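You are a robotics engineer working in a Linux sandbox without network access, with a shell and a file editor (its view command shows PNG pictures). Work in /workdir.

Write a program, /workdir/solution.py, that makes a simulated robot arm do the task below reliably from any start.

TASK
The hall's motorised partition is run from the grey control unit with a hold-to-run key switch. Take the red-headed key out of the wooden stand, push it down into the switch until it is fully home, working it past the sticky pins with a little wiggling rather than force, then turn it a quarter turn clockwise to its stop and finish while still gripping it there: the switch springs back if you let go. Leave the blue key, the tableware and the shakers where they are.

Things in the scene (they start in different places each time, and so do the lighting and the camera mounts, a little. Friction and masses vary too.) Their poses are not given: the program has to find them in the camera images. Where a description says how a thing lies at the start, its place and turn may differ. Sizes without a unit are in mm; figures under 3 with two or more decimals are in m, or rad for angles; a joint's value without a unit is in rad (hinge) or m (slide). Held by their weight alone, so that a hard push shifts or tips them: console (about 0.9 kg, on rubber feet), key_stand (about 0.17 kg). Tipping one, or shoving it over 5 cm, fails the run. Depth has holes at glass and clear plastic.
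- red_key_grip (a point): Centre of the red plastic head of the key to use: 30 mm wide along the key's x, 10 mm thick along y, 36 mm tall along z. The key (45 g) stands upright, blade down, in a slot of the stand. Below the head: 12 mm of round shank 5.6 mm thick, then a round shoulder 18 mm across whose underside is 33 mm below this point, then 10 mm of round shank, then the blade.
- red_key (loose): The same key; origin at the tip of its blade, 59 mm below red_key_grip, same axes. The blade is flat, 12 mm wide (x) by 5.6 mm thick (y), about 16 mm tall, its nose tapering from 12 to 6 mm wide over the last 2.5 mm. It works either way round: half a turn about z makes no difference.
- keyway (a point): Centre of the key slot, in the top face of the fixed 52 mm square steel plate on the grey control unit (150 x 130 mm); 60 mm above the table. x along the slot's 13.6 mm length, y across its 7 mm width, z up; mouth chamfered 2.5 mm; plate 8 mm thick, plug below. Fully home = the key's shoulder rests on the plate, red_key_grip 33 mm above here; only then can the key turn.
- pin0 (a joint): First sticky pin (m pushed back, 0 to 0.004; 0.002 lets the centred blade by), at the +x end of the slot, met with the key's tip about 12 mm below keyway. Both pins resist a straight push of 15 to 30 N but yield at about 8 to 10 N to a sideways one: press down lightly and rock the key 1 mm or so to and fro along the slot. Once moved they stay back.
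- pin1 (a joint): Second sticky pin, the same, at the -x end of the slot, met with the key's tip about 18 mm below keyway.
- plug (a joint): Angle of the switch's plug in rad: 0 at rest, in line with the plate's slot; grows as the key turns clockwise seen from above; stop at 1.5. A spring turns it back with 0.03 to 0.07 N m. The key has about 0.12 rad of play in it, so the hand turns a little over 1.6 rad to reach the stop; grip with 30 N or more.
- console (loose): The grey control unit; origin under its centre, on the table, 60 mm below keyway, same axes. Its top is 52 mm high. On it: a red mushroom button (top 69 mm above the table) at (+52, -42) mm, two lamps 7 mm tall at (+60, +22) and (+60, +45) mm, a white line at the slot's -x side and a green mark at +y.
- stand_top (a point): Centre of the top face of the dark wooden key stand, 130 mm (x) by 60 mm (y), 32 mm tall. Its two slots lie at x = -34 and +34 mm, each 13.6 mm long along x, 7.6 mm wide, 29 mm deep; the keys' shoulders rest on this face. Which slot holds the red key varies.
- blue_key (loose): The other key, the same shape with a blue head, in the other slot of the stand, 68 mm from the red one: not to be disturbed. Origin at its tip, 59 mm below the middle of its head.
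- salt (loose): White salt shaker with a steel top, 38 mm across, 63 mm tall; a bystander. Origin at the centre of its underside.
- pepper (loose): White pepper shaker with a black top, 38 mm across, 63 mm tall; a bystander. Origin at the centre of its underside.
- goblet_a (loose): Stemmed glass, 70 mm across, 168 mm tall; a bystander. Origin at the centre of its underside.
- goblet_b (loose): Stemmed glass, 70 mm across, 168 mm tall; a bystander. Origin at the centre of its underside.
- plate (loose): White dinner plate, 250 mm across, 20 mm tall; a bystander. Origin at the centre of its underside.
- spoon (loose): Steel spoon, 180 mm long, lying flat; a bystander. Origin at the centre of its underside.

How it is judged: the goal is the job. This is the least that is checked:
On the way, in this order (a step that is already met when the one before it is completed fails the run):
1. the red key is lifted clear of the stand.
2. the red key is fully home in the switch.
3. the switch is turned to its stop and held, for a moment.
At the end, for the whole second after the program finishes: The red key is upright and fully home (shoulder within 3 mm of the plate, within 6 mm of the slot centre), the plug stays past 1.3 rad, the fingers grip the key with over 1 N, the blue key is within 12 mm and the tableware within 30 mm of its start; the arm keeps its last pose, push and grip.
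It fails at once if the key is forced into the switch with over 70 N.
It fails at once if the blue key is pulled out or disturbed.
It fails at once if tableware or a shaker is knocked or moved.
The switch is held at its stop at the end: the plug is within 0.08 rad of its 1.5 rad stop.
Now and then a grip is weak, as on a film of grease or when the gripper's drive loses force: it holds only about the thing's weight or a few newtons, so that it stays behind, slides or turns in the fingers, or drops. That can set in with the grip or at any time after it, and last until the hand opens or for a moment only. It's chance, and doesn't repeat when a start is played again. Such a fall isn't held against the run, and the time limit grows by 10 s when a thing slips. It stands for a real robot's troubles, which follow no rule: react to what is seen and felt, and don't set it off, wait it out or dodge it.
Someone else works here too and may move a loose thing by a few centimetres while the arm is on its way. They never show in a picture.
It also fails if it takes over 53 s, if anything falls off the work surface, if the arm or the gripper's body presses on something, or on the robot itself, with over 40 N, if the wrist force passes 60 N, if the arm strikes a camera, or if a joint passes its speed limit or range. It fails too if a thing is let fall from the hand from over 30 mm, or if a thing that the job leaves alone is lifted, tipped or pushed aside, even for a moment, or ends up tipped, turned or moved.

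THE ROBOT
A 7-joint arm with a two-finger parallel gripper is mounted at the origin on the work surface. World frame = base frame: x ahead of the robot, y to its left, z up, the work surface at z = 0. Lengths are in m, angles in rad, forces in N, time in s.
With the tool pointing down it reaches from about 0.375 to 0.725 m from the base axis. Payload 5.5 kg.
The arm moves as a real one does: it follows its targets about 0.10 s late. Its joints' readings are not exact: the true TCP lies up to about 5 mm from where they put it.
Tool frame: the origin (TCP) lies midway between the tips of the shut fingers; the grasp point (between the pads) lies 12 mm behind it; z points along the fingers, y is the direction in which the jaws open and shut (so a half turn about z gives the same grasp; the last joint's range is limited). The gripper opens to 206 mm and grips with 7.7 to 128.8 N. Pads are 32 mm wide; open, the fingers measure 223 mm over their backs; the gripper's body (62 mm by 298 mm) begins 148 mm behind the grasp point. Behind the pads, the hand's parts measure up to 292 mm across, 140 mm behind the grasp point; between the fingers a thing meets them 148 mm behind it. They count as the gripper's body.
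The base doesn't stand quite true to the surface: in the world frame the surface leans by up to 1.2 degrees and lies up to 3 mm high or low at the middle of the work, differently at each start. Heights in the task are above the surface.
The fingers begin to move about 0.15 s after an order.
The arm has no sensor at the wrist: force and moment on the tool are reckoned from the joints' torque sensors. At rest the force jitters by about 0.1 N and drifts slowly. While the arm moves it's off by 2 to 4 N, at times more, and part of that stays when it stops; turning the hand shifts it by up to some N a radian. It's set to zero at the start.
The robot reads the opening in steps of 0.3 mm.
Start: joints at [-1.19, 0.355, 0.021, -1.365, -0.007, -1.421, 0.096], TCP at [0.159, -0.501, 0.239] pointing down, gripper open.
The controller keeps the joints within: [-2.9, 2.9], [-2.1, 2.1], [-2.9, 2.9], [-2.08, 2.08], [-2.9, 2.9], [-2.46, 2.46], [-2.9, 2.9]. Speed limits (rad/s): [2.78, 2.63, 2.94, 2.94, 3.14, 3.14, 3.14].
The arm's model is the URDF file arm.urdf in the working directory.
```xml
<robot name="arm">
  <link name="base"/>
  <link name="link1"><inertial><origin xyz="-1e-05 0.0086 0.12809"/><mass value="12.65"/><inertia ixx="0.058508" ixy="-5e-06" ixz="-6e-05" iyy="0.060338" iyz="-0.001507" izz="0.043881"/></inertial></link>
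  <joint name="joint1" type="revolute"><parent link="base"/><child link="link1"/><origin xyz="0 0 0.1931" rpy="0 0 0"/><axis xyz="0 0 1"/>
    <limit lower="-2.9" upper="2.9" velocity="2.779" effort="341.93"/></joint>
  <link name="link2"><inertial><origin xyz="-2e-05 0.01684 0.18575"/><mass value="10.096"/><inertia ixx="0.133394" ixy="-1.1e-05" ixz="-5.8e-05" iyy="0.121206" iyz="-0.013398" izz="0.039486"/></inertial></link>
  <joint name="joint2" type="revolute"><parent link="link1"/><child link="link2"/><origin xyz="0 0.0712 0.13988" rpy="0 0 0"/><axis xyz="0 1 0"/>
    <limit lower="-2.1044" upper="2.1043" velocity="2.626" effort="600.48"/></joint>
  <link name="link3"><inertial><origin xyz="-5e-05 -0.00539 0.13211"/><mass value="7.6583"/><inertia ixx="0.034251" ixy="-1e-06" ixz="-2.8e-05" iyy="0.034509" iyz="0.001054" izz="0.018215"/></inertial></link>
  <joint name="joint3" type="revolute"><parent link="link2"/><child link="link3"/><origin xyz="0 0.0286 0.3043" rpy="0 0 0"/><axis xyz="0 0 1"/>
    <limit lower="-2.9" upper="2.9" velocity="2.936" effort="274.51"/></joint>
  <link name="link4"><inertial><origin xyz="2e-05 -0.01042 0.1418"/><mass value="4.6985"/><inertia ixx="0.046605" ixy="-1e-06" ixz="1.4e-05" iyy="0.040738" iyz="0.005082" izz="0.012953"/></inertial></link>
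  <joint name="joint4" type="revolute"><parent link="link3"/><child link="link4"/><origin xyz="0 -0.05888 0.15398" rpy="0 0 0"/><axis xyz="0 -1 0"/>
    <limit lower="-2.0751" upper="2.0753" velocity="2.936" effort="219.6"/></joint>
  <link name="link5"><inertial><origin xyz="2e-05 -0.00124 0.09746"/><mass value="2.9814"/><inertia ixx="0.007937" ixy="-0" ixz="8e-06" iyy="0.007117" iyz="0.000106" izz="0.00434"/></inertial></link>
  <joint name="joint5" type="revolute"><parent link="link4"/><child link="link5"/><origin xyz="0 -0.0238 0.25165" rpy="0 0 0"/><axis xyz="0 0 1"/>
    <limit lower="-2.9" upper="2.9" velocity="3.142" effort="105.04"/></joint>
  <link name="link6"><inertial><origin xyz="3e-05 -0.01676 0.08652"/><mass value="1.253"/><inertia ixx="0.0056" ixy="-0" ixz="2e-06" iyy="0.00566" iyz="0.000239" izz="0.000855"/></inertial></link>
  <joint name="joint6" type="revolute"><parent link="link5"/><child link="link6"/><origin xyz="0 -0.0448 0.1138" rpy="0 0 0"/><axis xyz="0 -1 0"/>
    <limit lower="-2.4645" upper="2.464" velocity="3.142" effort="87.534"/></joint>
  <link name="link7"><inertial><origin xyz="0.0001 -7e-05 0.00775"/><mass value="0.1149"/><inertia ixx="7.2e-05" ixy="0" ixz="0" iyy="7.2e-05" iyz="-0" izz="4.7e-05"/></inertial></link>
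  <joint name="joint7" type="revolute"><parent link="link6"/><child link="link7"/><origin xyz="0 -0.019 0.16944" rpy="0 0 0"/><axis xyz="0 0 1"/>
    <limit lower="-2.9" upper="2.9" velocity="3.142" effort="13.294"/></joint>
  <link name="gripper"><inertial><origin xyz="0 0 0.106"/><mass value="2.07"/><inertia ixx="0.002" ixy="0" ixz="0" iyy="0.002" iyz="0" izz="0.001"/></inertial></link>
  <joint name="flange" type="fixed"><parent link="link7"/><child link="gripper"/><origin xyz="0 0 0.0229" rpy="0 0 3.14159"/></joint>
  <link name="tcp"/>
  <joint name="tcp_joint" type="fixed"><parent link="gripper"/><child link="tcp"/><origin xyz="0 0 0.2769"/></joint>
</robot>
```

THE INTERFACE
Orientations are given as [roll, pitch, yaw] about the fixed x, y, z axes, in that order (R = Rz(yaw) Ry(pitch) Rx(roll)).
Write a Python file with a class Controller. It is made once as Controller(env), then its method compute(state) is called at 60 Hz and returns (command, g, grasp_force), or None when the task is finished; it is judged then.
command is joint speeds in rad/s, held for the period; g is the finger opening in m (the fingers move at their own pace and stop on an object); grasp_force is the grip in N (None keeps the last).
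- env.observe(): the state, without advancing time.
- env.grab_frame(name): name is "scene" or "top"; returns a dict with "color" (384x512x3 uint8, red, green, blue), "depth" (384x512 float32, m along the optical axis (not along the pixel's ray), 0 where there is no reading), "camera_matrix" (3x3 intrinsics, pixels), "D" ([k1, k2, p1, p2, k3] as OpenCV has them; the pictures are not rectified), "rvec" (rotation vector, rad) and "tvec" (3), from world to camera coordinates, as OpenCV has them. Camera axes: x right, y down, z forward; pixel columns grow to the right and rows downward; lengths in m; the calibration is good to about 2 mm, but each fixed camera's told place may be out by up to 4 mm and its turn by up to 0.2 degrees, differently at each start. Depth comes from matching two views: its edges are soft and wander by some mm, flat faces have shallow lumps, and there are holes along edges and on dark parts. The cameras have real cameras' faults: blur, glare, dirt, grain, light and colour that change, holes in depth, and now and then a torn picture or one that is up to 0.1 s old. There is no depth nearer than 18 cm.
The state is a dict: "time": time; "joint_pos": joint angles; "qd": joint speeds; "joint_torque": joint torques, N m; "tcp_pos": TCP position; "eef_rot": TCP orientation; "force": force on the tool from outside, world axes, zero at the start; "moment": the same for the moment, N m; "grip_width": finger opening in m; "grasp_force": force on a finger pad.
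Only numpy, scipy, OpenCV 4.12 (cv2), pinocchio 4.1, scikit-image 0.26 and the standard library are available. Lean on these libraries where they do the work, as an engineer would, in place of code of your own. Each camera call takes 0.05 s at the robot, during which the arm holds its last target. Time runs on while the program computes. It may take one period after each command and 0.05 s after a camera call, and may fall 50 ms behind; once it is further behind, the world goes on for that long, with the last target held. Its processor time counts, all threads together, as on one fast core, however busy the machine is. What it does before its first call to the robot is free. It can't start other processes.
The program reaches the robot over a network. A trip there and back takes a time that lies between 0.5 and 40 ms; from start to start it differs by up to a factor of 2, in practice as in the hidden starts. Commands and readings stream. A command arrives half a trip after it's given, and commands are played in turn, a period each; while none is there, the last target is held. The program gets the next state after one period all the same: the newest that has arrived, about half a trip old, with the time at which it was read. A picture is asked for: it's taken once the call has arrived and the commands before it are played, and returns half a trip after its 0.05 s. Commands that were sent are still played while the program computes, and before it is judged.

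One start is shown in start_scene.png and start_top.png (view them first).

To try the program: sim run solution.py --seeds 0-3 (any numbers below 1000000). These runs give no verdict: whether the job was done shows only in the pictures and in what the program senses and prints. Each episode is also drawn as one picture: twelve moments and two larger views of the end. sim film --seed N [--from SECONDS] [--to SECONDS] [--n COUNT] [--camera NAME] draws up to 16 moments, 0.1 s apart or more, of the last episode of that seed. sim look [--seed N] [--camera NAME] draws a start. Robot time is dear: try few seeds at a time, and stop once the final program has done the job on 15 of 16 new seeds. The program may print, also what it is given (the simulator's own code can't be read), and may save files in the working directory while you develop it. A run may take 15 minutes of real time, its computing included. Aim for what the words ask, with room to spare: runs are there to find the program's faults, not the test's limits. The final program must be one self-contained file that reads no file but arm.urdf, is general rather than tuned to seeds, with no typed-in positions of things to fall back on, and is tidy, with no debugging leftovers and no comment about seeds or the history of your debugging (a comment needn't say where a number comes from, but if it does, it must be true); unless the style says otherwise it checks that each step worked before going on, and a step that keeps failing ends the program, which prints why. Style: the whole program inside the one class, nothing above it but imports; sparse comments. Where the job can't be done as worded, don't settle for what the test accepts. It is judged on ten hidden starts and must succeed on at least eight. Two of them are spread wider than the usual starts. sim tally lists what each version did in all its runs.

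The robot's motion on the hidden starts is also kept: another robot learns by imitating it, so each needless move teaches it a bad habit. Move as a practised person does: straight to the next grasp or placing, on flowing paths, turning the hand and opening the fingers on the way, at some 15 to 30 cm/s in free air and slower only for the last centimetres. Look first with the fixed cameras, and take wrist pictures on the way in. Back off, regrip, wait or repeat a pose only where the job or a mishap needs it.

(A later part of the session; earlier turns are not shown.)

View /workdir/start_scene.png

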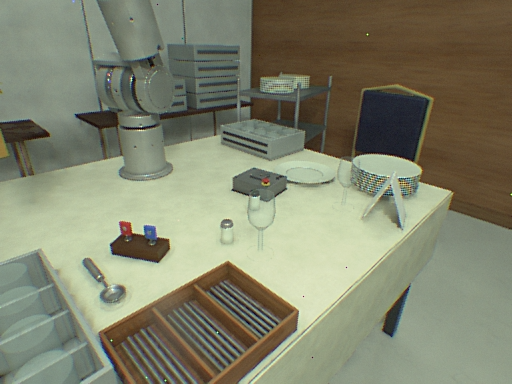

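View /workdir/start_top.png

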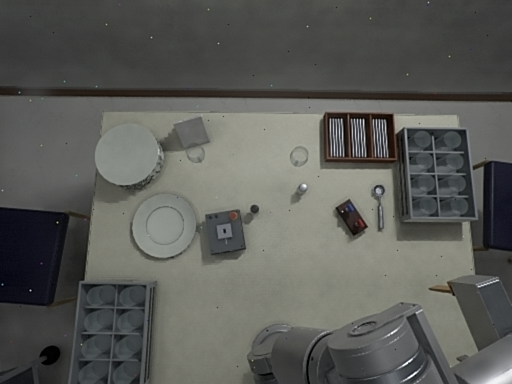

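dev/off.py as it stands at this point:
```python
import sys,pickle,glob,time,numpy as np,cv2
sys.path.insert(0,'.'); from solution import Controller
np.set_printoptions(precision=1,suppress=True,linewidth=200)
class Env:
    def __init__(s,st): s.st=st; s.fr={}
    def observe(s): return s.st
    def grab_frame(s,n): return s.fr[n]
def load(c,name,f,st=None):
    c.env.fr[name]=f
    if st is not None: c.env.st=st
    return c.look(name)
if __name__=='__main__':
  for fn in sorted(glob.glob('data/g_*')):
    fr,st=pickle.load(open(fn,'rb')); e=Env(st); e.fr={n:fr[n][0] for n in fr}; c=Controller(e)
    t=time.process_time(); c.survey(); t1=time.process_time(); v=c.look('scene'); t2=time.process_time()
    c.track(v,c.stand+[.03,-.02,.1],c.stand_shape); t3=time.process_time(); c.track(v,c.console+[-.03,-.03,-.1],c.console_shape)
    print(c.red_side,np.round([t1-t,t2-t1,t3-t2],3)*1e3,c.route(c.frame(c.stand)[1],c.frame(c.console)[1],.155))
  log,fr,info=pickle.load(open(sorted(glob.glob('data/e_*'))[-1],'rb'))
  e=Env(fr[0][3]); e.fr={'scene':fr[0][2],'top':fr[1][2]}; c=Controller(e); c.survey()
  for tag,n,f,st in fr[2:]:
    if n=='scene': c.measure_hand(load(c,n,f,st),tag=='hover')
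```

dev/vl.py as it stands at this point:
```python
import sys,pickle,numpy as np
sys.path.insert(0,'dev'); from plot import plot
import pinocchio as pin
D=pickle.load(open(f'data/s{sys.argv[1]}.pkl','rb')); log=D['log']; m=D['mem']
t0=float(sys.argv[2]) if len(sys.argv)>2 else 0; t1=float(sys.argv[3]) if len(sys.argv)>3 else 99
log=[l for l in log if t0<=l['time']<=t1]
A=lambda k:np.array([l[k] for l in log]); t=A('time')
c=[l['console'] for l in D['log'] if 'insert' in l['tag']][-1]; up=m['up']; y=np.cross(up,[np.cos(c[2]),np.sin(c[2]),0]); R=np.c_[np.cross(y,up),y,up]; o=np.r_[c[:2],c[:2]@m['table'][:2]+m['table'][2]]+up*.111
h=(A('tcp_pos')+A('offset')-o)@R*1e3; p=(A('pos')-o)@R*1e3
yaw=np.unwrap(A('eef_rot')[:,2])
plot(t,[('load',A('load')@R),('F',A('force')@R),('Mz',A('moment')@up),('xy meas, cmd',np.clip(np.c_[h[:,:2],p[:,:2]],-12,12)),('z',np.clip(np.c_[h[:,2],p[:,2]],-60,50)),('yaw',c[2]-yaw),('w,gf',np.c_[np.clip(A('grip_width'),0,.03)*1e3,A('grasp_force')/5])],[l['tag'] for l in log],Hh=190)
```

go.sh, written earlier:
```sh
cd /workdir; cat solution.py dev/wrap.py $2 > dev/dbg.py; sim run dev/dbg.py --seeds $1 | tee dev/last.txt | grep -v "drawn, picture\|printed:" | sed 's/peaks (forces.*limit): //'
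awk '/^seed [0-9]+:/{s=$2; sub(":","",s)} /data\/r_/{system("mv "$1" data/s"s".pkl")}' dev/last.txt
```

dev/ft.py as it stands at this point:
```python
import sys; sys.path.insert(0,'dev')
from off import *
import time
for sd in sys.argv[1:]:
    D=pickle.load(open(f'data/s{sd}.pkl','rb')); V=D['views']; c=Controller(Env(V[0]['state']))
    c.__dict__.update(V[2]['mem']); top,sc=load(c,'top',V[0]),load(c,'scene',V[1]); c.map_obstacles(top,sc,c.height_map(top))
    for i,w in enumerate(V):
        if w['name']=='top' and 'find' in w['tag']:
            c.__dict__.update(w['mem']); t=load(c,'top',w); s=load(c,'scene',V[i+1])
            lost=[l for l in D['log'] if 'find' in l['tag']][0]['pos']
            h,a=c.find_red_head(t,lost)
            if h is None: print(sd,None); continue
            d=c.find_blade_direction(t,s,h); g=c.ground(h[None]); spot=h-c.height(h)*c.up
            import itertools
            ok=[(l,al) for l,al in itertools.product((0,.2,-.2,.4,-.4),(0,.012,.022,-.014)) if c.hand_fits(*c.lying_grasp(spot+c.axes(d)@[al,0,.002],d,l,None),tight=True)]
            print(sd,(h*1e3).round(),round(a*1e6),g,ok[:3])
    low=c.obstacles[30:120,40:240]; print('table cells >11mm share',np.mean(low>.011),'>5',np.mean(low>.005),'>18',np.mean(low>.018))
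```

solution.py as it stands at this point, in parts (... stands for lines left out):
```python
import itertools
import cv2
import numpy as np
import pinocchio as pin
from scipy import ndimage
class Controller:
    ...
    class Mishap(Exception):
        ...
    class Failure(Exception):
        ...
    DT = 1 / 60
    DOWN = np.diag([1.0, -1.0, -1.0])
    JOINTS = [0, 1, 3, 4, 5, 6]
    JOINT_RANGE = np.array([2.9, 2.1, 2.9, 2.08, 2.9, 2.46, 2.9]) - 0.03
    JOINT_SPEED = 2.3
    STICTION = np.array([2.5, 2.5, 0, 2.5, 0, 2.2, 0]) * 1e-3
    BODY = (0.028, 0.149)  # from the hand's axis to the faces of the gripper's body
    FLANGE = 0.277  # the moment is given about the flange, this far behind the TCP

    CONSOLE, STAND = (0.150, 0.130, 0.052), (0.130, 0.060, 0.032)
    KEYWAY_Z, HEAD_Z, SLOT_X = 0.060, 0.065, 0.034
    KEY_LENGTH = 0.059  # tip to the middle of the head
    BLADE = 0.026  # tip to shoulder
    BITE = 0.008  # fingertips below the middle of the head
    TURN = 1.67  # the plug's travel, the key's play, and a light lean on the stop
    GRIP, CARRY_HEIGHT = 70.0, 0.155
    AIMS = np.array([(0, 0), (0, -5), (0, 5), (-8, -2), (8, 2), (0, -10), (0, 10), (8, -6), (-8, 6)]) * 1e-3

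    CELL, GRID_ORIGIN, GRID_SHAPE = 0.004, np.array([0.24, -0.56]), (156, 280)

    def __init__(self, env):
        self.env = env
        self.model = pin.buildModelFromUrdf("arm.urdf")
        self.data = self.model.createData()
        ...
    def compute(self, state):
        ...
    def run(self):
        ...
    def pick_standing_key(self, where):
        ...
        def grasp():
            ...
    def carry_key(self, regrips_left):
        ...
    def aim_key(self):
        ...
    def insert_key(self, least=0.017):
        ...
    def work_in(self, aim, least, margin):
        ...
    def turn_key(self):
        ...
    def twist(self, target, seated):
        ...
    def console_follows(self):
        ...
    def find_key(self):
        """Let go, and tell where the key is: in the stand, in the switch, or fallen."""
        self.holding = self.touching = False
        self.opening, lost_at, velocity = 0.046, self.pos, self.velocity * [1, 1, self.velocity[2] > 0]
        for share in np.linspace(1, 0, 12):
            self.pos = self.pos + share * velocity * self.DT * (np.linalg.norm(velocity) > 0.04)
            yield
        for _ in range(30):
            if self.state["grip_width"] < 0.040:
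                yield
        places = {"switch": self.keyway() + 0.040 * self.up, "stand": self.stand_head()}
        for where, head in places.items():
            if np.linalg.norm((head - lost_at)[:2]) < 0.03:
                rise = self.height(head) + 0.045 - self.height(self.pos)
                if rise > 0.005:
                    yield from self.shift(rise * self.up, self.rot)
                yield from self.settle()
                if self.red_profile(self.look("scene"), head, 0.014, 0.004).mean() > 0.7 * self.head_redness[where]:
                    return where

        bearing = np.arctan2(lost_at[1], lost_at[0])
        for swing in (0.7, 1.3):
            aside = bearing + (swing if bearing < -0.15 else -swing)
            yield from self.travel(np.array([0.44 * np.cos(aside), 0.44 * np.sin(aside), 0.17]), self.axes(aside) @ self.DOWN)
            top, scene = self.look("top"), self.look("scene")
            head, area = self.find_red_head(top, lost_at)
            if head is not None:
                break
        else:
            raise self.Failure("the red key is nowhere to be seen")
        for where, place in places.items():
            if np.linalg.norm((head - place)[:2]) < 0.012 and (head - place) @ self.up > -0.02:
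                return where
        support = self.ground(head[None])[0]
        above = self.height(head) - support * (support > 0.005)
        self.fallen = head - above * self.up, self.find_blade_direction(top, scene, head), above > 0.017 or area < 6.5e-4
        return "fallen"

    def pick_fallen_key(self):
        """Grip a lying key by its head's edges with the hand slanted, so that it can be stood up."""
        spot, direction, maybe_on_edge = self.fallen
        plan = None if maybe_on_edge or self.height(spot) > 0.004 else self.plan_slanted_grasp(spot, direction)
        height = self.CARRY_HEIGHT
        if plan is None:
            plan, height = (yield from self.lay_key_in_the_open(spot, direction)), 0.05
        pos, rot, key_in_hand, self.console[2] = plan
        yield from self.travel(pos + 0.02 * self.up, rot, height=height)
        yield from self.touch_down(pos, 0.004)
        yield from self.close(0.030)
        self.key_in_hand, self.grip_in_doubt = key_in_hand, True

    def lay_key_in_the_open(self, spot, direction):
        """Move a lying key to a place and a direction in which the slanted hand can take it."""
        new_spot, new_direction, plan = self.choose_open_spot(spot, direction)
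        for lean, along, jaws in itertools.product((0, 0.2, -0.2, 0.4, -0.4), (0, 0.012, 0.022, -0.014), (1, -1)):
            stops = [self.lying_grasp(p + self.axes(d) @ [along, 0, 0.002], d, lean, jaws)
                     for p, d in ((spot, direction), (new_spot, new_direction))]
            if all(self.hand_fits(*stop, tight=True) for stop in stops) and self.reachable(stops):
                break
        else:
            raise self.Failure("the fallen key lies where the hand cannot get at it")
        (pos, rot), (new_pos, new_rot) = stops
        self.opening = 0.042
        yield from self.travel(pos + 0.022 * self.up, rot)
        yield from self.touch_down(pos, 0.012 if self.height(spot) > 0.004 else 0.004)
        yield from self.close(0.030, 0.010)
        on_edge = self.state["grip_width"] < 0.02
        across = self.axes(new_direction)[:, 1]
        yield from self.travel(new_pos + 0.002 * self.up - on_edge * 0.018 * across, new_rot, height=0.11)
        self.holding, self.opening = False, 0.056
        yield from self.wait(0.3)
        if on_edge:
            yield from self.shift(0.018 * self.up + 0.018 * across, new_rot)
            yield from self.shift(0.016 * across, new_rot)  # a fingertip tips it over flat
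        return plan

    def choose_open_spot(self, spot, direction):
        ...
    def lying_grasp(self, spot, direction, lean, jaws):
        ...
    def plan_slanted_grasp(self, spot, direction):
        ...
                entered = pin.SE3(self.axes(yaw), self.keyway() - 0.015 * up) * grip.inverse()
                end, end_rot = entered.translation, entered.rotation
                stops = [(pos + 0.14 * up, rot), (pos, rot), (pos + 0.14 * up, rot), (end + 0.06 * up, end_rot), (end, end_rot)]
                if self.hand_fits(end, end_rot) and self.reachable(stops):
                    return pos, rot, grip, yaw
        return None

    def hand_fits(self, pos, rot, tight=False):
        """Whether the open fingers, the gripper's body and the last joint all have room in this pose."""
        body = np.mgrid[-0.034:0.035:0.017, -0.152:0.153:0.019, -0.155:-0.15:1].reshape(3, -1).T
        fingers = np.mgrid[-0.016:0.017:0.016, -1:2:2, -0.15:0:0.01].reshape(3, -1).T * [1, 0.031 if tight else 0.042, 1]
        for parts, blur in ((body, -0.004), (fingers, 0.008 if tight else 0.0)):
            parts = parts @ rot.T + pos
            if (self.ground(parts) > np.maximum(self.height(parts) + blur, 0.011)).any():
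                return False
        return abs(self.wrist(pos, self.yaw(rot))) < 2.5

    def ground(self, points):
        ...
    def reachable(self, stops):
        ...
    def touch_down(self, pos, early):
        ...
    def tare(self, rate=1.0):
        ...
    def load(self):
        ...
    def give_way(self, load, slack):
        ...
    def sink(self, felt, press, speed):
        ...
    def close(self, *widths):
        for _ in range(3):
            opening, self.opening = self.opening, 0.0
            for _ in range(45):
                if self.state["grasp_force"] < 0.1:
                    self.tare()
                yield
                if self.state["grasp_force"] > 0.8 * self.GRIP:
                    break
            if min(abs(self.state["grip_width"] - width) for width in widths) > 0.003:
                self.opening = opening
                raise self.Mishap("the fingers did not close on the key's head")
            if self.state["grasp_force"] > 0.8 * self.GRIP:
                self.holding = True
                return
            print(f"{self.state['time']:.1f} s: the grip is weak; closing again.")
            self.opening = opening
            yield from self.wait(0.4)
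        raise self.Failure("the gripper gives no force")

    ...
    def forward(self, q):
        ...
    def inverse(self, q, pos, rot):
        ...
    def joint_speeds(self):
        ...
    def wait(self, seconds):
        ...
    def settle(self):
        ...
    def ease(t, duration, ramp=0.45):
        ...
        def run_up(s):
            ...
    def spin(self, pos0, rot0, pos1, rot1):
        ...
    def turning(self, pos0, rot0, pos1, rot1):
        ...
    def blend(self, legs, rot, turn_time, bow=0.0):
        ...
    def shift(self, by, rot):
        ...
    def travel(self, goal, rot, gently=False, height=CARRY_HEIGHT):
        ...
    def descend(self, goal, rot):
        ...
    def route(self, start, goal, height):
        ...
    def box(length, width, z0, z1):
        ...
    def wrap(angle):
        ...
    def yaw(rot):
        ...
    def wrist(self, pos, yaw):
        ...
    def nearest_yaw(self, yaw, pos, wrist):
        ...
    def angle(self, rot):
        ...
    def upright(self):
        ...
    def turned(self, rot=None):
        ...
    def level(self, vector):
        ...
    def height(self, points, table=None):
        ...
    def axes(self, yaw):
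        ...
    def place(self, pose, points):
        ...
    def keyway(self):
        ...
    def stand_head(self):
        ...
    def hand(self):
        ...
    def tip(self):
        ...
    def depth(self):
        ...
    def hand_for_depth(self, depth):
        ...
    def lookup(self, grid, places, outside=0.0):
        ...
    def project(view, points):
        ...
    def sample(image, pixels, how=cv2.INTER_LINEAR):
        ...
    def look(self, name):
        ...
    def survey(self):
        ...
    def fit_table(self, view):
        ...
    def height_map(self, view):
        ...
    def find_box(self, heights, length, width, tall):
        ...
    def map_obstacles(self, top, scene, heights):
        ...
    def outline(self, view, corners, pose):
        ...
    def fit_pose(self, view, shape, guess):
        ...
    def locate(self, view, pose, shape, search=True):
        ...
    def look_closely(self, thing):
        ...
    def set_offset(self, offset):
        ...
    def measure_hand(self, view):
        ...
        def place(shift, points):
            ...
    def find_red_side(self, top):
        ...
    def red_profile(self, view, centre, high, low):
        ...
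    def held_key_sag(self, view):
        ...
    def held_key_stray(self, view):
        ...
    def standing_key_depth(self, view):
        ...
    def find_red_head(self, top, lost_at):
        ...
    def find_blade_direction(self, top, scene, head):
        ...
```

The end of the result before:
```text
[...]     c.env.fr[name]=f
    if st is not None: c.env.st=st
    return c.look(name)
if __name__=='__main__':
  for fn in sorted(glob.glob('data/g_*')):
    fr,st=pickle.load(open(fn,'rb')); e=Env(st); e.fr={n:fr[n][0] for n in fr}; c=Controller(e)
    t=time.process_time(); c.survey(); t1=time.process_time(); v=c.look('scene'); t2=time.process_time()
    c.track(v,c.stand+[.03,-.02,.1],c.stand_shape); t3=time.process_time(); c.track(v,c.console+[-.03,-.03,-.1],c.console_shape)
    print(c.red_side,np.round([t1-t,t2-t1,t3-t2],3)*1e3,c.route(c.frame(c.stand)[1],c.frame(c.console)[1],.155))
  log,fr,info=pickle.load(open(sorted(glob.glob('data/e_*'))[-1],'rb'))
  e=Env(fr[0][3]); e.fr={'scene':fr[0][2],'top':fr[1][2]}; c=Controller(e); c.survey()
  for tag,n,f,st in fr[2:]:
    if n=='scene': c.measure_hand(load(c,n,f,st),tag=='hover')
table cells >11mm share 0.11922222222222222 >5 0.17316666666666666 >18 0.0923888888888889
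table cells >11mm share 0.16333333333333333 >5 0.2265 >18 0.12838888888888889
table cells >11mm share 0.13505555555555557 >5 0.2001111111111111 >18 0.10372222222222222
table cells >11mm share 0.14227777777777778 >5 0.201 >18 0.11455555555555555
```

```bash
cd /workdir && sed -i "s/if w\['name'\]=='top' and 'find' in w\['tag'\]:/if w['name']=='top' and 2<i<len(V)-1:/" dev/ft.py && python dev/ft.py 10 11 12 14
```

```text
10 [533.  73.  13.] 886 [0.] [(0, 0.012), (0, 0.022), (0.2, 0.012)]
table cells >11mm share 0.11922222222222222 >5 0.17316666666666666 >18 0.0923888888888889
11 [545.  54.   9.] 811 [-0.] [(0, 0.012), (0, 0.022), (0.2, 0.012)]
11 [537.  49.   9.] 826 [-0.] [(0, 0), (0, 0.012), (0, 0.022)]
11 [529.  43.   4.] 813 [-0.] [(0, 0), (0, 0.012), (0, 0.022)]
11 [518.  35.   8.] 806 [-0.] [(0, 0), (0, 0.012), (0, 0.022)]
11 None
11 None
table cells >11mm share 0.16333333333333333 >5 0.2265 >18 0.12838888888888889
Traceback (most recent call last):
  File "/workdir/dev/ft.py", line 11, in <module>
    h,a=c.find_red_head(t,lost)
        ~~~~~~~~~~~~~~~^^^^^^^^
  File "/workdir/solution.py", line 963, in find_red_head
    eye, rays = top["eye"] + self.top_shift, top["rays"]
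                             ^^^^^^^^^^^^^^
AttributeError: 'Controller' object has no attribute 'top_shift'
```

```bash
cd /workdir && python dev/ft.py 14; python - <<'E'
import sys; sys.path.insert(0,'dev')
from off import *
D=pickle.load(open('data/s11.pkl','rb')); L=D['log']; m=D['mem']
print(m)
for i,l in enumerate(L[:-1]):
    if 'descen' in l['tag'] and 'find' in L[i+1]['tag']:
        for k in L[i-8:i+24:4]: print('%.2f'%k['time'],(k['tcp_pos']+k['offset'])*1e3,k['load'],k['eef_rot']*57.3, round(k['grip_width']*1e3))
        print()
ims=[]
for v in D['views'][2:]:
    if v['name']=='top':
        uv=Controller.project(v,np.array([[.53,.05,0]]))[0].astype(int); ims.append(cv2.resize(v['color'][uv[1]-45:uv[1]+45,uv[0]-45:uv[0]+45,::-1],None,fx=2.5,fy=2.5))
cv2.imwrite('pics/z.png',np.hstack(ims))
E
```

View /workdir/pics/z.png

```text
14 [500.  34.  14.] 568 [-0.] [(0, 0), (0, 0.012), (0, 0.022)]
14 [501.  32.  18.] 579 [-0.] [(0, 0), (0, 0.012), (0, 0.022)]
table cells >11mm share 0.14227777777777778 >5 0.201 >18 0.11455555555555555
{'table': array([ 0., -0., -0.]), 'up': array([-0.,  0.,  1.]), 'console': array([ 0.6,  0.1, -0.5]), 'stand': array([ 0.6, -0.3, -0.4]), 'red_side': array(-1., dtype=float32), 'offset': array([0., 0., 0.]), 'top_shift': array([ 0., -0., -0.])}
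12.65 [547.1  54.2  19.5] [ 0.3 -0.1 -0.5] [179.7   0.7 126. ] 44
12.72 [545.5  53.6  12.3] [ 0.3 -0.2 -1.9] [179.9   0.6 126. ] 44
12.78 [544.1  53.2   6.2] [ 0.5  0.1 -0.2] [-180.     0.5  126. ] 44
12.85 [545.3  53.4   3. ] [ 0.1  0.3 -3.2] [180.    0.5 126. ] 44
12.92 [544.8  53.    2.6] [ 0.3 -0.3 -1.3] [180.    0.5 125.9] 44
12.98 [544.5  52.7   3.1] [ 0.3 -0.1 -1.9] [180.    0.5 125.9] 45
13.05 [544.7  52.7   3.8] [ 0.4 -0.1 -1.9] [179.9   0.6 125.9] 46
13.12 [544.6  52.6   4.3] [ 0.5 -0.1 -2. ] [179.9   0.6 125.9] 46

19.38 [539.5  49.3  19.6] [0.2 0.  1.1] [179.7   0.7 129. ] 44
19.44 [537.9  48.7  12.4] [0.1 0.1 0.3] [179.9   0.6 129. ] 44
19.51 [536.4  48.2   6.3] [-0.   0.1  0.6] [-180.     0.5  129. ] 44
19.57 [538.2  48.5   3.2] [ 6.5 12.  37.4] [179.9   0.6 129. ] 44
19.64 [537.8  48.1   2.8] [-1.3 -0.4 -0.4] [179.9   0.6 128.9] 44
19.71 [537.4  47.8   3. ] [ 0.4 -0.2  1.1] [179.9   0.6 128.9] 45
19.77 [536.8  47.6   3.4] [ 0.1 -0.1  0.4] [180.    0.6 128.9] 46
19.84 [536.5  47.5   3.8] [ 0.3 -0.2  0.3] [180.    0.5 128.9] 46

26.19 [530.8  43.5  19.8] [-0.  -0.   0.9] [179.7   0.7 132. ] 44
26.26 [529.3  42.8  12.5] [ 0.  -0.3 -1. ] [179.9   0.6 132. ] 44
26.32 [527.9  42.3   6.4] [2.1 0.9 8.7] [-180.     0.5  132. ] 44
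26.39 [530.4  42.9   3.8] [ 5.9 10.7 36.9] [179.9   0.6 132. ] 44
26.46 [530.3  42.5   3.5] [-0.8 -0.8 -2.5] [179.9   0.6 132. ] 44
26.52 [530.2  42.2   3.6] [ 0.5 -0.2 -1.3] [179.9   0.6 131.9] 45
26.59 [529.4  42.1   3.7] [ 0.1 -0.4 -2.1] [180.    0.6 131.9] 46
26.66 [529.  42.   4.] [ 0.4 -0.4 -2.5] [180.    0.6 131.9] 46

33.05 [520.5  36.   19.9] [0.2 0.1 1.2] [179.7   0.7 132. ] 44
33.12 [518.9  35.4  12.6] [0.1 0.  0.4] [179.9   0.6 132. ] 44
33.18 [517.4  34.8   6.4] [0.8 0.7 3.3] [-179.9    0.5  132. ] 44
33.25 [518.9  35.    3.2] [ 0.  -0.3 -2.6] [180.    0.6 132. ] 44
33.32 [518.4  34.7   2.8] [ 0.4 -0.1 -0.8] [180.    0.5 132. ] 44
33.38 [518.2  34.5   3.2] [ 0.4 -0.2 -1.1] [180.    0.6 131.9] 45
33.45 [517.8  34.5   3.8] [ 0.3 -0.3 -1.3] [180.    0.6 131.9] 46
33.52 [517.7  34.4   4.3] [ 0.5 -0.2 -1.7] [180.    0.6 131.9] 46
```

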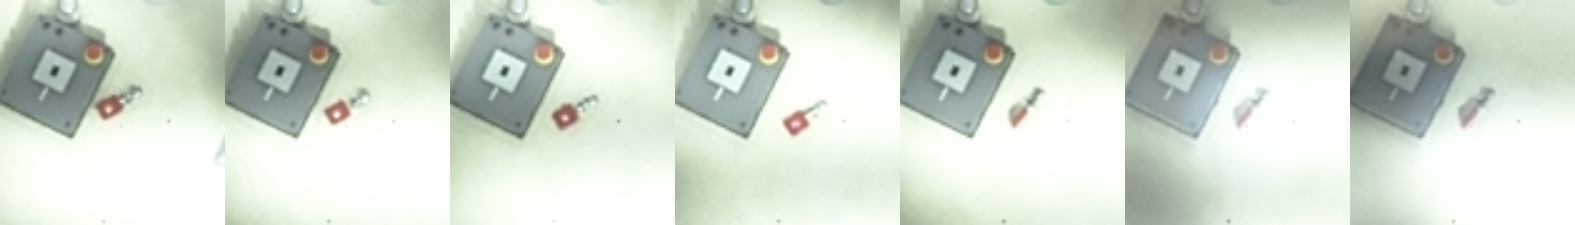

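```bash
cd /workdir && python - <<'E'
exec(open('dev/ed.py').read())
rep('''        for lean, along, jaws in itertools.product((0, 0.2, -0.2, 0.4, -0.4), (0, 0.012, 0.022, -0.014), (1, -1)):
''','''        for lean, opening, along, jaws in itertools.product((0, 0.2, -0.2, 0.4, -0.4), (self.WIDE, 0.042), (0, 0.012, 0.022), (1, -1)):
''')
rep('''self.hand_fits(*stop, tight=True) for''','''self.hand_fits(*stop, opening, dip=0.008) for''')
rep('''        self.opening = 0.042
        yield from self.travel(pos + 0.022 * self.up, rot)
''','''        self.opening = opening
        yield from self.travel(pos + 0.03 * self.up, rot)
        yield from self.look_closely("console")
        yield from self.shift(pos + 0.016 * self.up - self.pos, rot)
''')
rep('''self.holding, self.opening = False, 0.056''','''self.holding, self.opening = False, self.WIDE''')
rep('''        pos, rot, key_in_hand, self.console[2] = plan
''','''        (pos, rot, key_in_hand, self.console[2]), self.opening = plan, self.WIDE
''')
rep('''def hand_fits(self, pos, rot, tight=False):''','''def hand_fits(self, pos, rot, opening=WIDE, dip=0.0):''')
rep('''* [1, 0.031 if tight else 0.042, 1]
        for parts, blur in ((body, -0.004), (fingers, 0.008 if tight else 0.0)):''','''* [1, opening / 2 + 0.012, 1]
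        for parts, blur in ((body, -0.004), (fingers, dip)):''')
rep('''    GRIP, CARRY_HEIGHT = 70.0, 0.155
''','''    GRIP, CARRY_HEIGHT = 70.0, 0.155
    WIDE = 0.056  # opening for a lying key
''')
rep("area < 6.5e-4","area < 6.8e-4")
save()
E
sed -i 's/^LIMIT=52/LIMIT=52.5/' dev/drop.py; bash dev/go.sh 11,13 dev/drop.py
```

```text
seed 11: ran (46.63 s, 0.35 s of it while the program computed)
  {'wrist_N': 26.46, 'joint_speed': 0.53}
    stand [ 0.1 -0.1 -0. ]  [[6.5, 0.3, 0.8]]
    forced drop 0.7
    6.9 s: the key has left the fingers; gripping afresh.
    fallen [555.  37.  -0.] 258 t 9.3167
    console [-0.4 -0.4  1.2]  None
    console [ 1.   0.3 -0.2]  None
    stray 0.0
    29.0 s: the key missed the slot.
    console [-0.2  0.4  0. ]  None
    stray 0.0
    32.3 s: the key missed the slot.
    console [ 0.  -0.  -0.1]  None
    stray 0.0
    console [ 0.3 -0.5 -0. ]  [[2.4, -3.1, 0.8], [2.4, -3.2, 0.8]]
    standing depth 11.0
    Done: the key is home and held at the stop.
    data/r_1799222984309755245.pkl
seed 13: ran (40.33 s, 0.29 s of it while the program computed)
  {'wrist_N': 30.75, 'joint_speed': 0.62}
    stand [ 0.3 -0.2 -0.1]  [[2.1, 2.9, 1.1]]
    forced drop 0.48
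    6.7 s: the key has left the fingers; gripping afresh.
    fallen [584. 259.   1.] 111 t 9.0417
    console [ 0.1 -0.1  0.4]  None
    stray -0.8
    console [-0.5  0.3 -0.5]  [[1.2, 2.7, 1.1]]
    standing depth 13.5
    26.4 s: the grip is too poor to push with; gripping afresh.
    console [ 0.8  1.4 -0.1]  [[0.8, 2.6, 1.1]]
    standing depth 14.5
    31.9 s: the grip is too poor to push with; gripping afresh.
    console [0.8 0.8 0.3]  [[1.0, 2.7, 1.1]]
    standing depth 22.5
    Done: the key is home and held at the stop.
    data/r_1799222991494211084.pkl
2 run
```

```bash
cd /workdir && python dev/sum.py 11 13; python dev/vl.py 13 22 40
```

View /workdir/pics/p.png

```text
11 lift dev [1.4 0.7] in xy [ -0.9  -0.7 -23.1] kih [ 0.8  0.  50.1] end [ -0.    0.3 -23.1] Fmax [ 8.4  8.3 29.9] T ins 18.4 tot 45.0 moved con [-0.4  0.3  0.1] stand [-0.1 -2.3  2.2] turn 1.670 Fturn [ 5.7  6.  23.2] [-1.8  2.2  8.1] gf min 0
13 lift dev [0.9 0.5] in xy [  1.    1.7 -23.3] kih [ 0.3  0.  50.4] end [  0.5   0.4 -23.4] Fmax [10.6  8.1 22.6] T ins 18.8 tot 38.8 moved con [ 1.9  0.9 -0.4] stand [-0.3  0.5 -0.4] turn 1.659 Fturn [ 7.5  7.3 34. ] [ 1.4 -1.6 10.4] gf min 0
```

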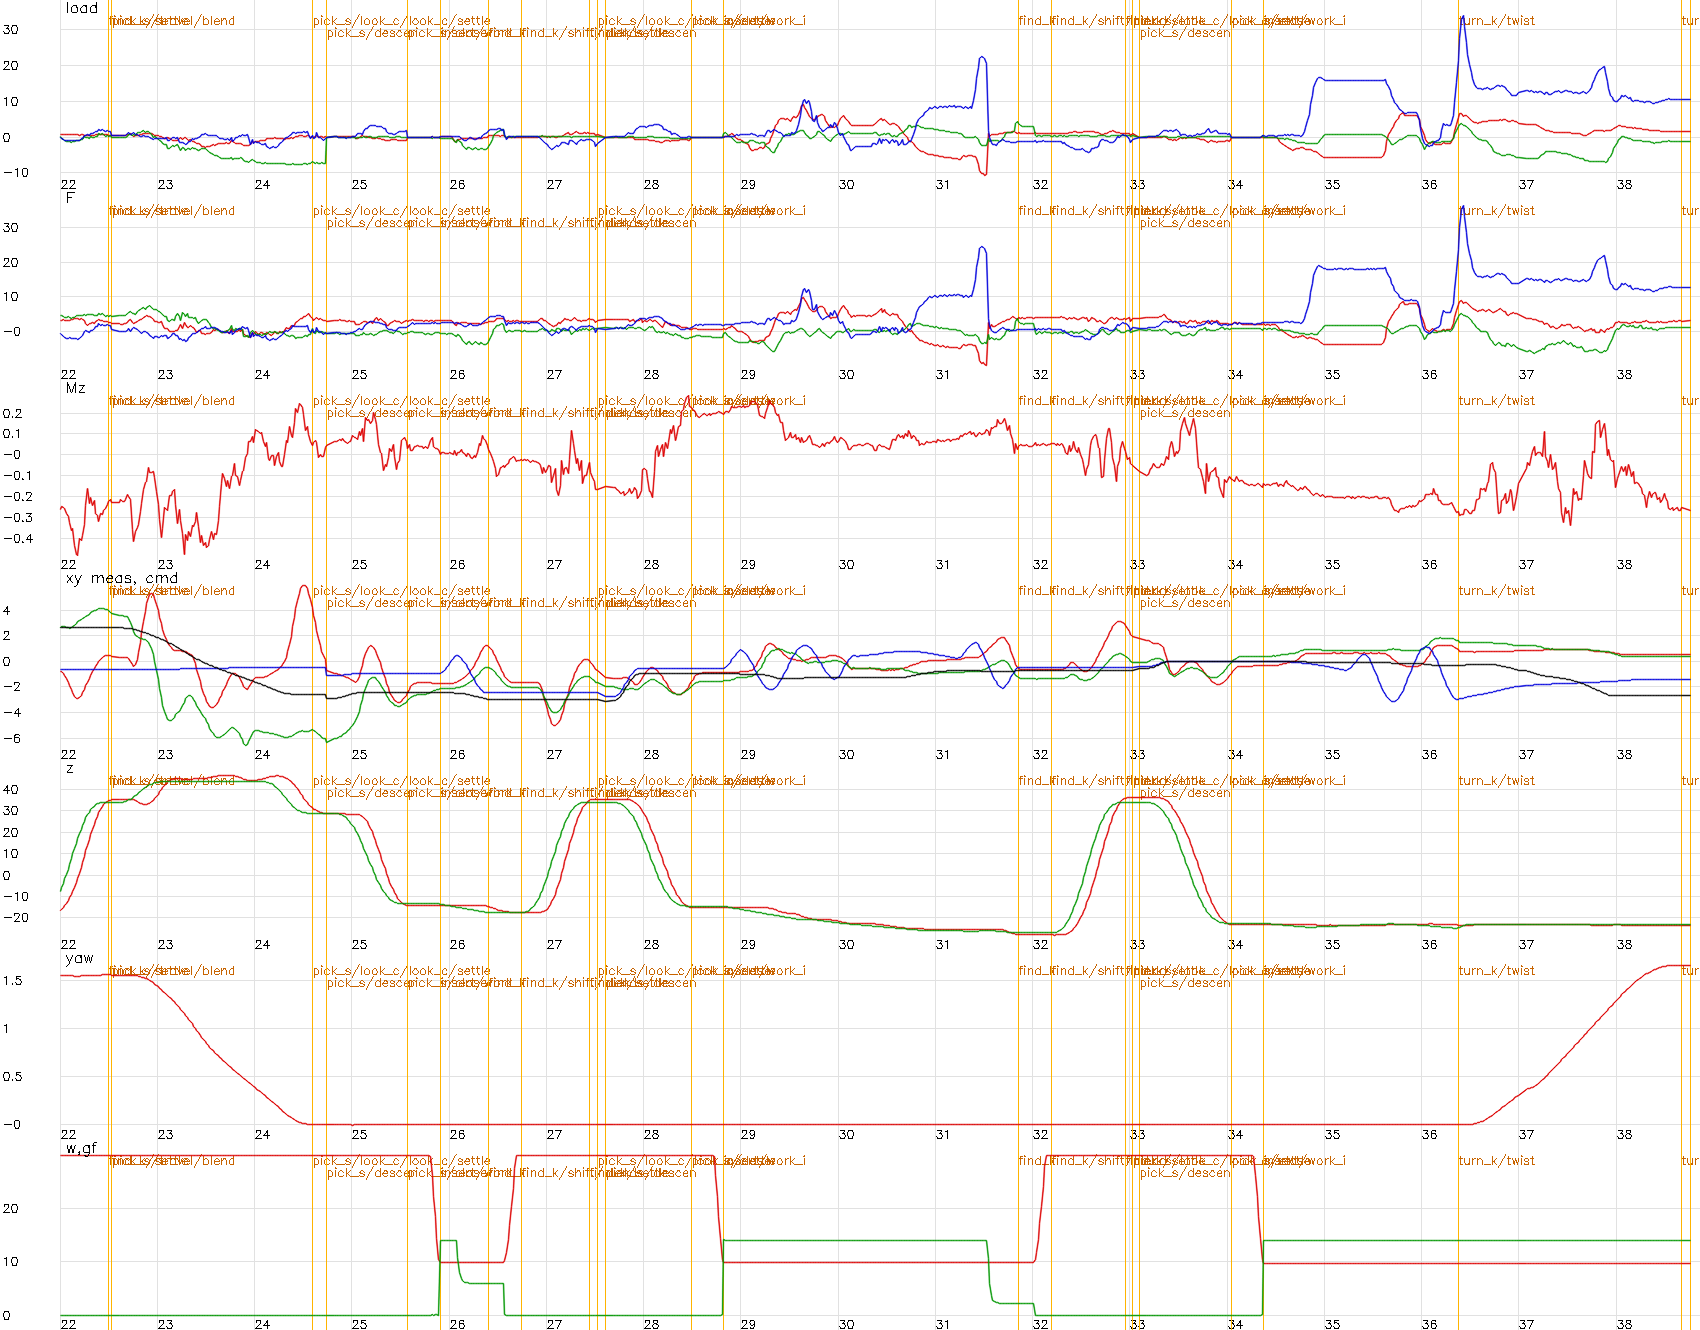

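```bash
cd /workdir && cat > dev/nothome.py <<'E'

Logged = Controller
class Controller(Logged):
    def work_in(s, aim, least, margin):
        if hasattr(s,'once'):
            return (yield from Logged.work_in(s, aim, least, margin))
        s.once=True
        for _ in Logged.work_in(s, aim, least, margin):
            if s.depth()>0.0165: print('early stop', s.depth()); return True
            yield
        return False
LIMIT=52
E
cat > dev/weakturn.py <<'E'

Logged = Controller
class Controller(Logged):
    def compute(s, st):
        r=Logged.compute(s,st)
        if r is None: return r
        if not hasattr(s,'weak') and 'twist' in s.tagname() and s.turned()>1.0: s.weak=True
        if getattr(s,'weak',0) and r[1]>0.02: s.weak=False
        return (r[0],r[1],8.0) if getattr(s,'weak',0) else r
LIMIT=52
E
bash dev/go.sh 15 dev/nothome.py; bash dev/go.sh 16 dev/weakturn.py; python dev/sum.py 15 16; python dev/vl.py 15 7 30
```

View /workdir/pics/p.png

```text
seed 15: ran (14.54 s, 0.2 s of it while the program computed)
  {'wrist_N': 6.58, 'joint_speed': 0.36}
    stand [0.1 0.1 0.2]  [[3.5, 2.5, 0.3]]
    console [ 0.1 -0.1 -0. ]  [[2.3, 2.1, 0.3]]
    sag -1.0
    stray 0.0
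    early stop 0.016556516278792125
    Done: the key is home and held at the stop.
    data/r_1799223034837648956.pkl
1 run
seed 16: ran (26.62 s, 0.23 s of it while the program computed)
  {'wrist_N': 29.82, 'joint_speed': 0.35}
    stand [-0.3 -0.1 -0.1]  [[6.5, 5.4, -2.8]]
    console [0.2 0.2 0.1]  [[4.5, 3.5, -2.8]]
    sag -1.0
    stray 2.8
    18.1 s: the grip is too weak to hold the switch; gripping afresh.
    console [1.  0.6 0.1]  [[5.2, 5.2, -2.8]]
    standing depth 22.5
    Done: the key is home and held at the stop.
    data/r_1799223072642408106.pkl
1 run
15 lift dev [0.8 0.4] in xy [ -0.1  -0.8 -16.3] kih [-0.4  0.  50.8] end [ -0.7  -1.4 -17. ] Fmax [2.8 4.8 7.4] T ins 2.8 tot 13.1 moved con [0. 0. 0.] stand [-0.1 -0.3 -0.2] turn 1.667 Fturn [4.8 2.7 8.4] [-3.5 -2.1 -1.2] gf min 70
16 lift dev [1.7 0.4] in xy [  0.8  -0.  -23.4] kih [ 0.4  0.  50.5] end [  1.3   0.3 -22.9] Fmax [ 9.1  7.2 28.9] T ins 15.9 tot 25.1 moved con [-0.1 -0.8 -0.5] stand [1.1 0.2 0.2] turn 1.663 Fturn [ 8.3  6.7 33.1] [ 2.4 -1.9  0.6] gf min 68
```

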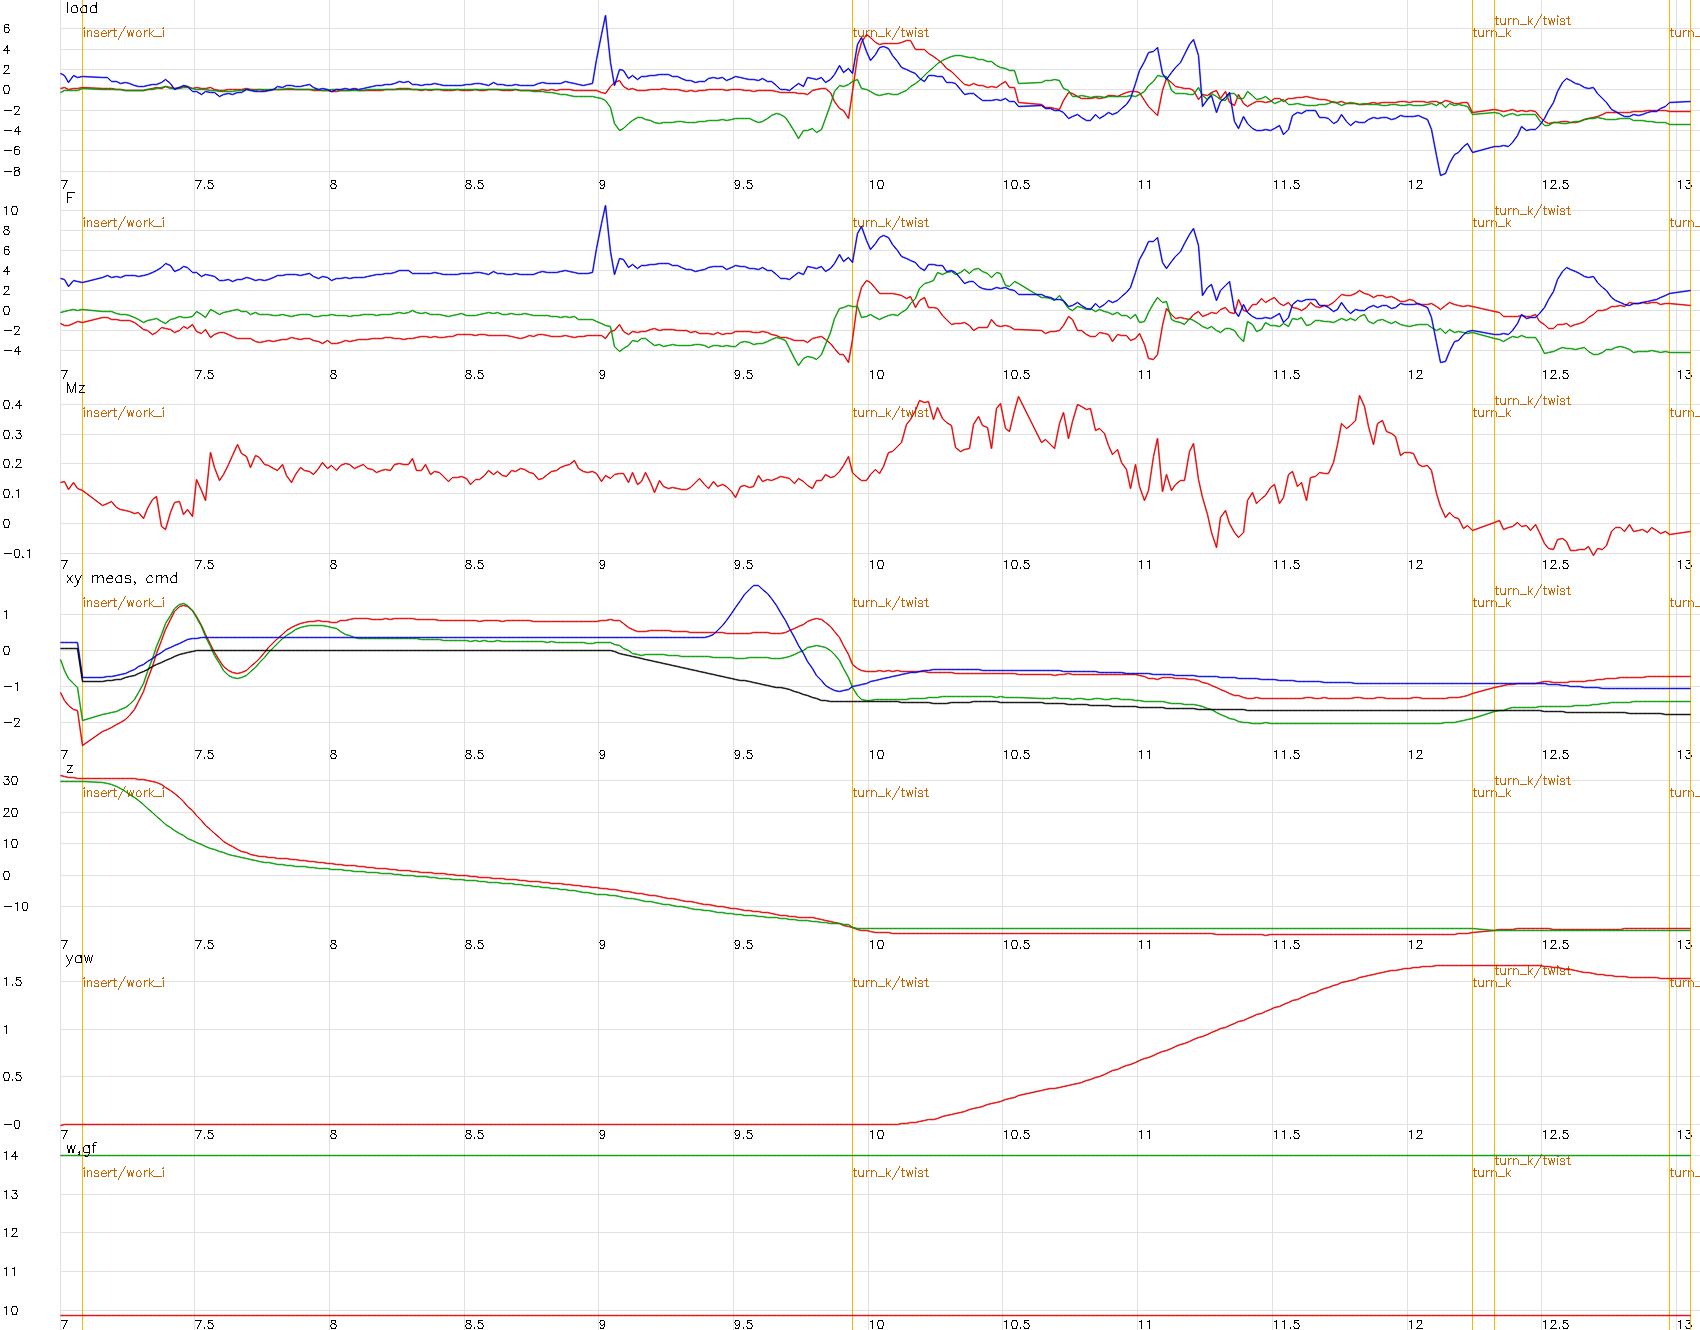

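```bash
cd /workdir && python - <<'E'
import sys; sys.path.insert(0,'dev')
from off import *
np.set_printoptions(precision=3)
D=pickle.load(open('data/s15.pkl','rb')); V=D['views']; ims=[]
c=Controller(Env(V[0]['state']))
for v in V[2:]:
    c.__dict__.update(v['mem']); 
    if v['name']=='scene':
        w=load(c,'scene',v); print('%.2f'%v['state']['time'],c.console,c.fit_pose(w,c.console_shape,c.console),c.locate(w,c.console,c.console_shape), c.fit_pose(w,c.console_shape,c.console-[0,0,.2]),v['state']['eef_rot'][2])
    uv=Controller.project(v,c.keyway()[None])[0].astype(int); ims.append(cv2.resize(v['color'][uv[1]-45:uv[1]+45,uv[0]-45:uv[0]+45,::-1],None,fx=3,fy=3,interpolation=cv2.INTER_CUBIC))
cv2.imwrite('pics/z.png',np.hstack(ims))
E
```

View /workdir/pics/z.png

```text
3.05 [ 0.658  0.182 -0.472] (array([ 0.658,  0.182, -0.472]), np.float64(0.8794326241134752)) [ 0.658  0.182 -0.472] (array([ 0.658,  0.182, -0.472]), np.float64(0.8723404255319149)) -0.1814109354397193
7.14 [ 0.658  0.182 -0.472] (array([ 0.658,  0.182, -0.473]), np.float64(0.723404255319149)) [ 0.658  0.182 -0.473] (array([ 0.658,  0.182, -0.472]), np.float64(0.7163120567375887)) -0.471758349091868
10.62 [ 0.658  0.182 -0.473] (array([ 0.658,  0.181, -0.475]), np.float64(0.6808510638297872)) [ 0.658  0.181 -0.475] (array([ 0.658,  0.181, -0.476]), np.float64(0.6524822695035462)) -0.8264753676775178
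12.31 [ 0.658  0.182 -0.473] (array([ 0.647,  0.193, -0.335]), np.float64(0.5357142857142857)) [ 0.647  0.193 -0.335] (array([ 0.662,  0.184, -0.604]), np.float64(0.2463768115942029)) -2.142252113372399
13.03 [ 0.647  0.193 -0.335] (array([ 0.647,  0.193, -0.338]), np.float64(0.5390070921985816)) [ 0.647  0.193 -0.338] (array([ 0.647,  0.193, -0.339]), np.float64(0.5460992907801419)) -2.0052191282127887
13.12 [ 0.647  0.193 -0.338] (array([ 0.647,  0.193, -0.341]), np.float64(0.5319148936170213)) [ 0.647  0.193 -0.341] (array([ 0.647,  0.193, -0.339]), np.float64(0.524822695035461)) -2.0049147903485345
```

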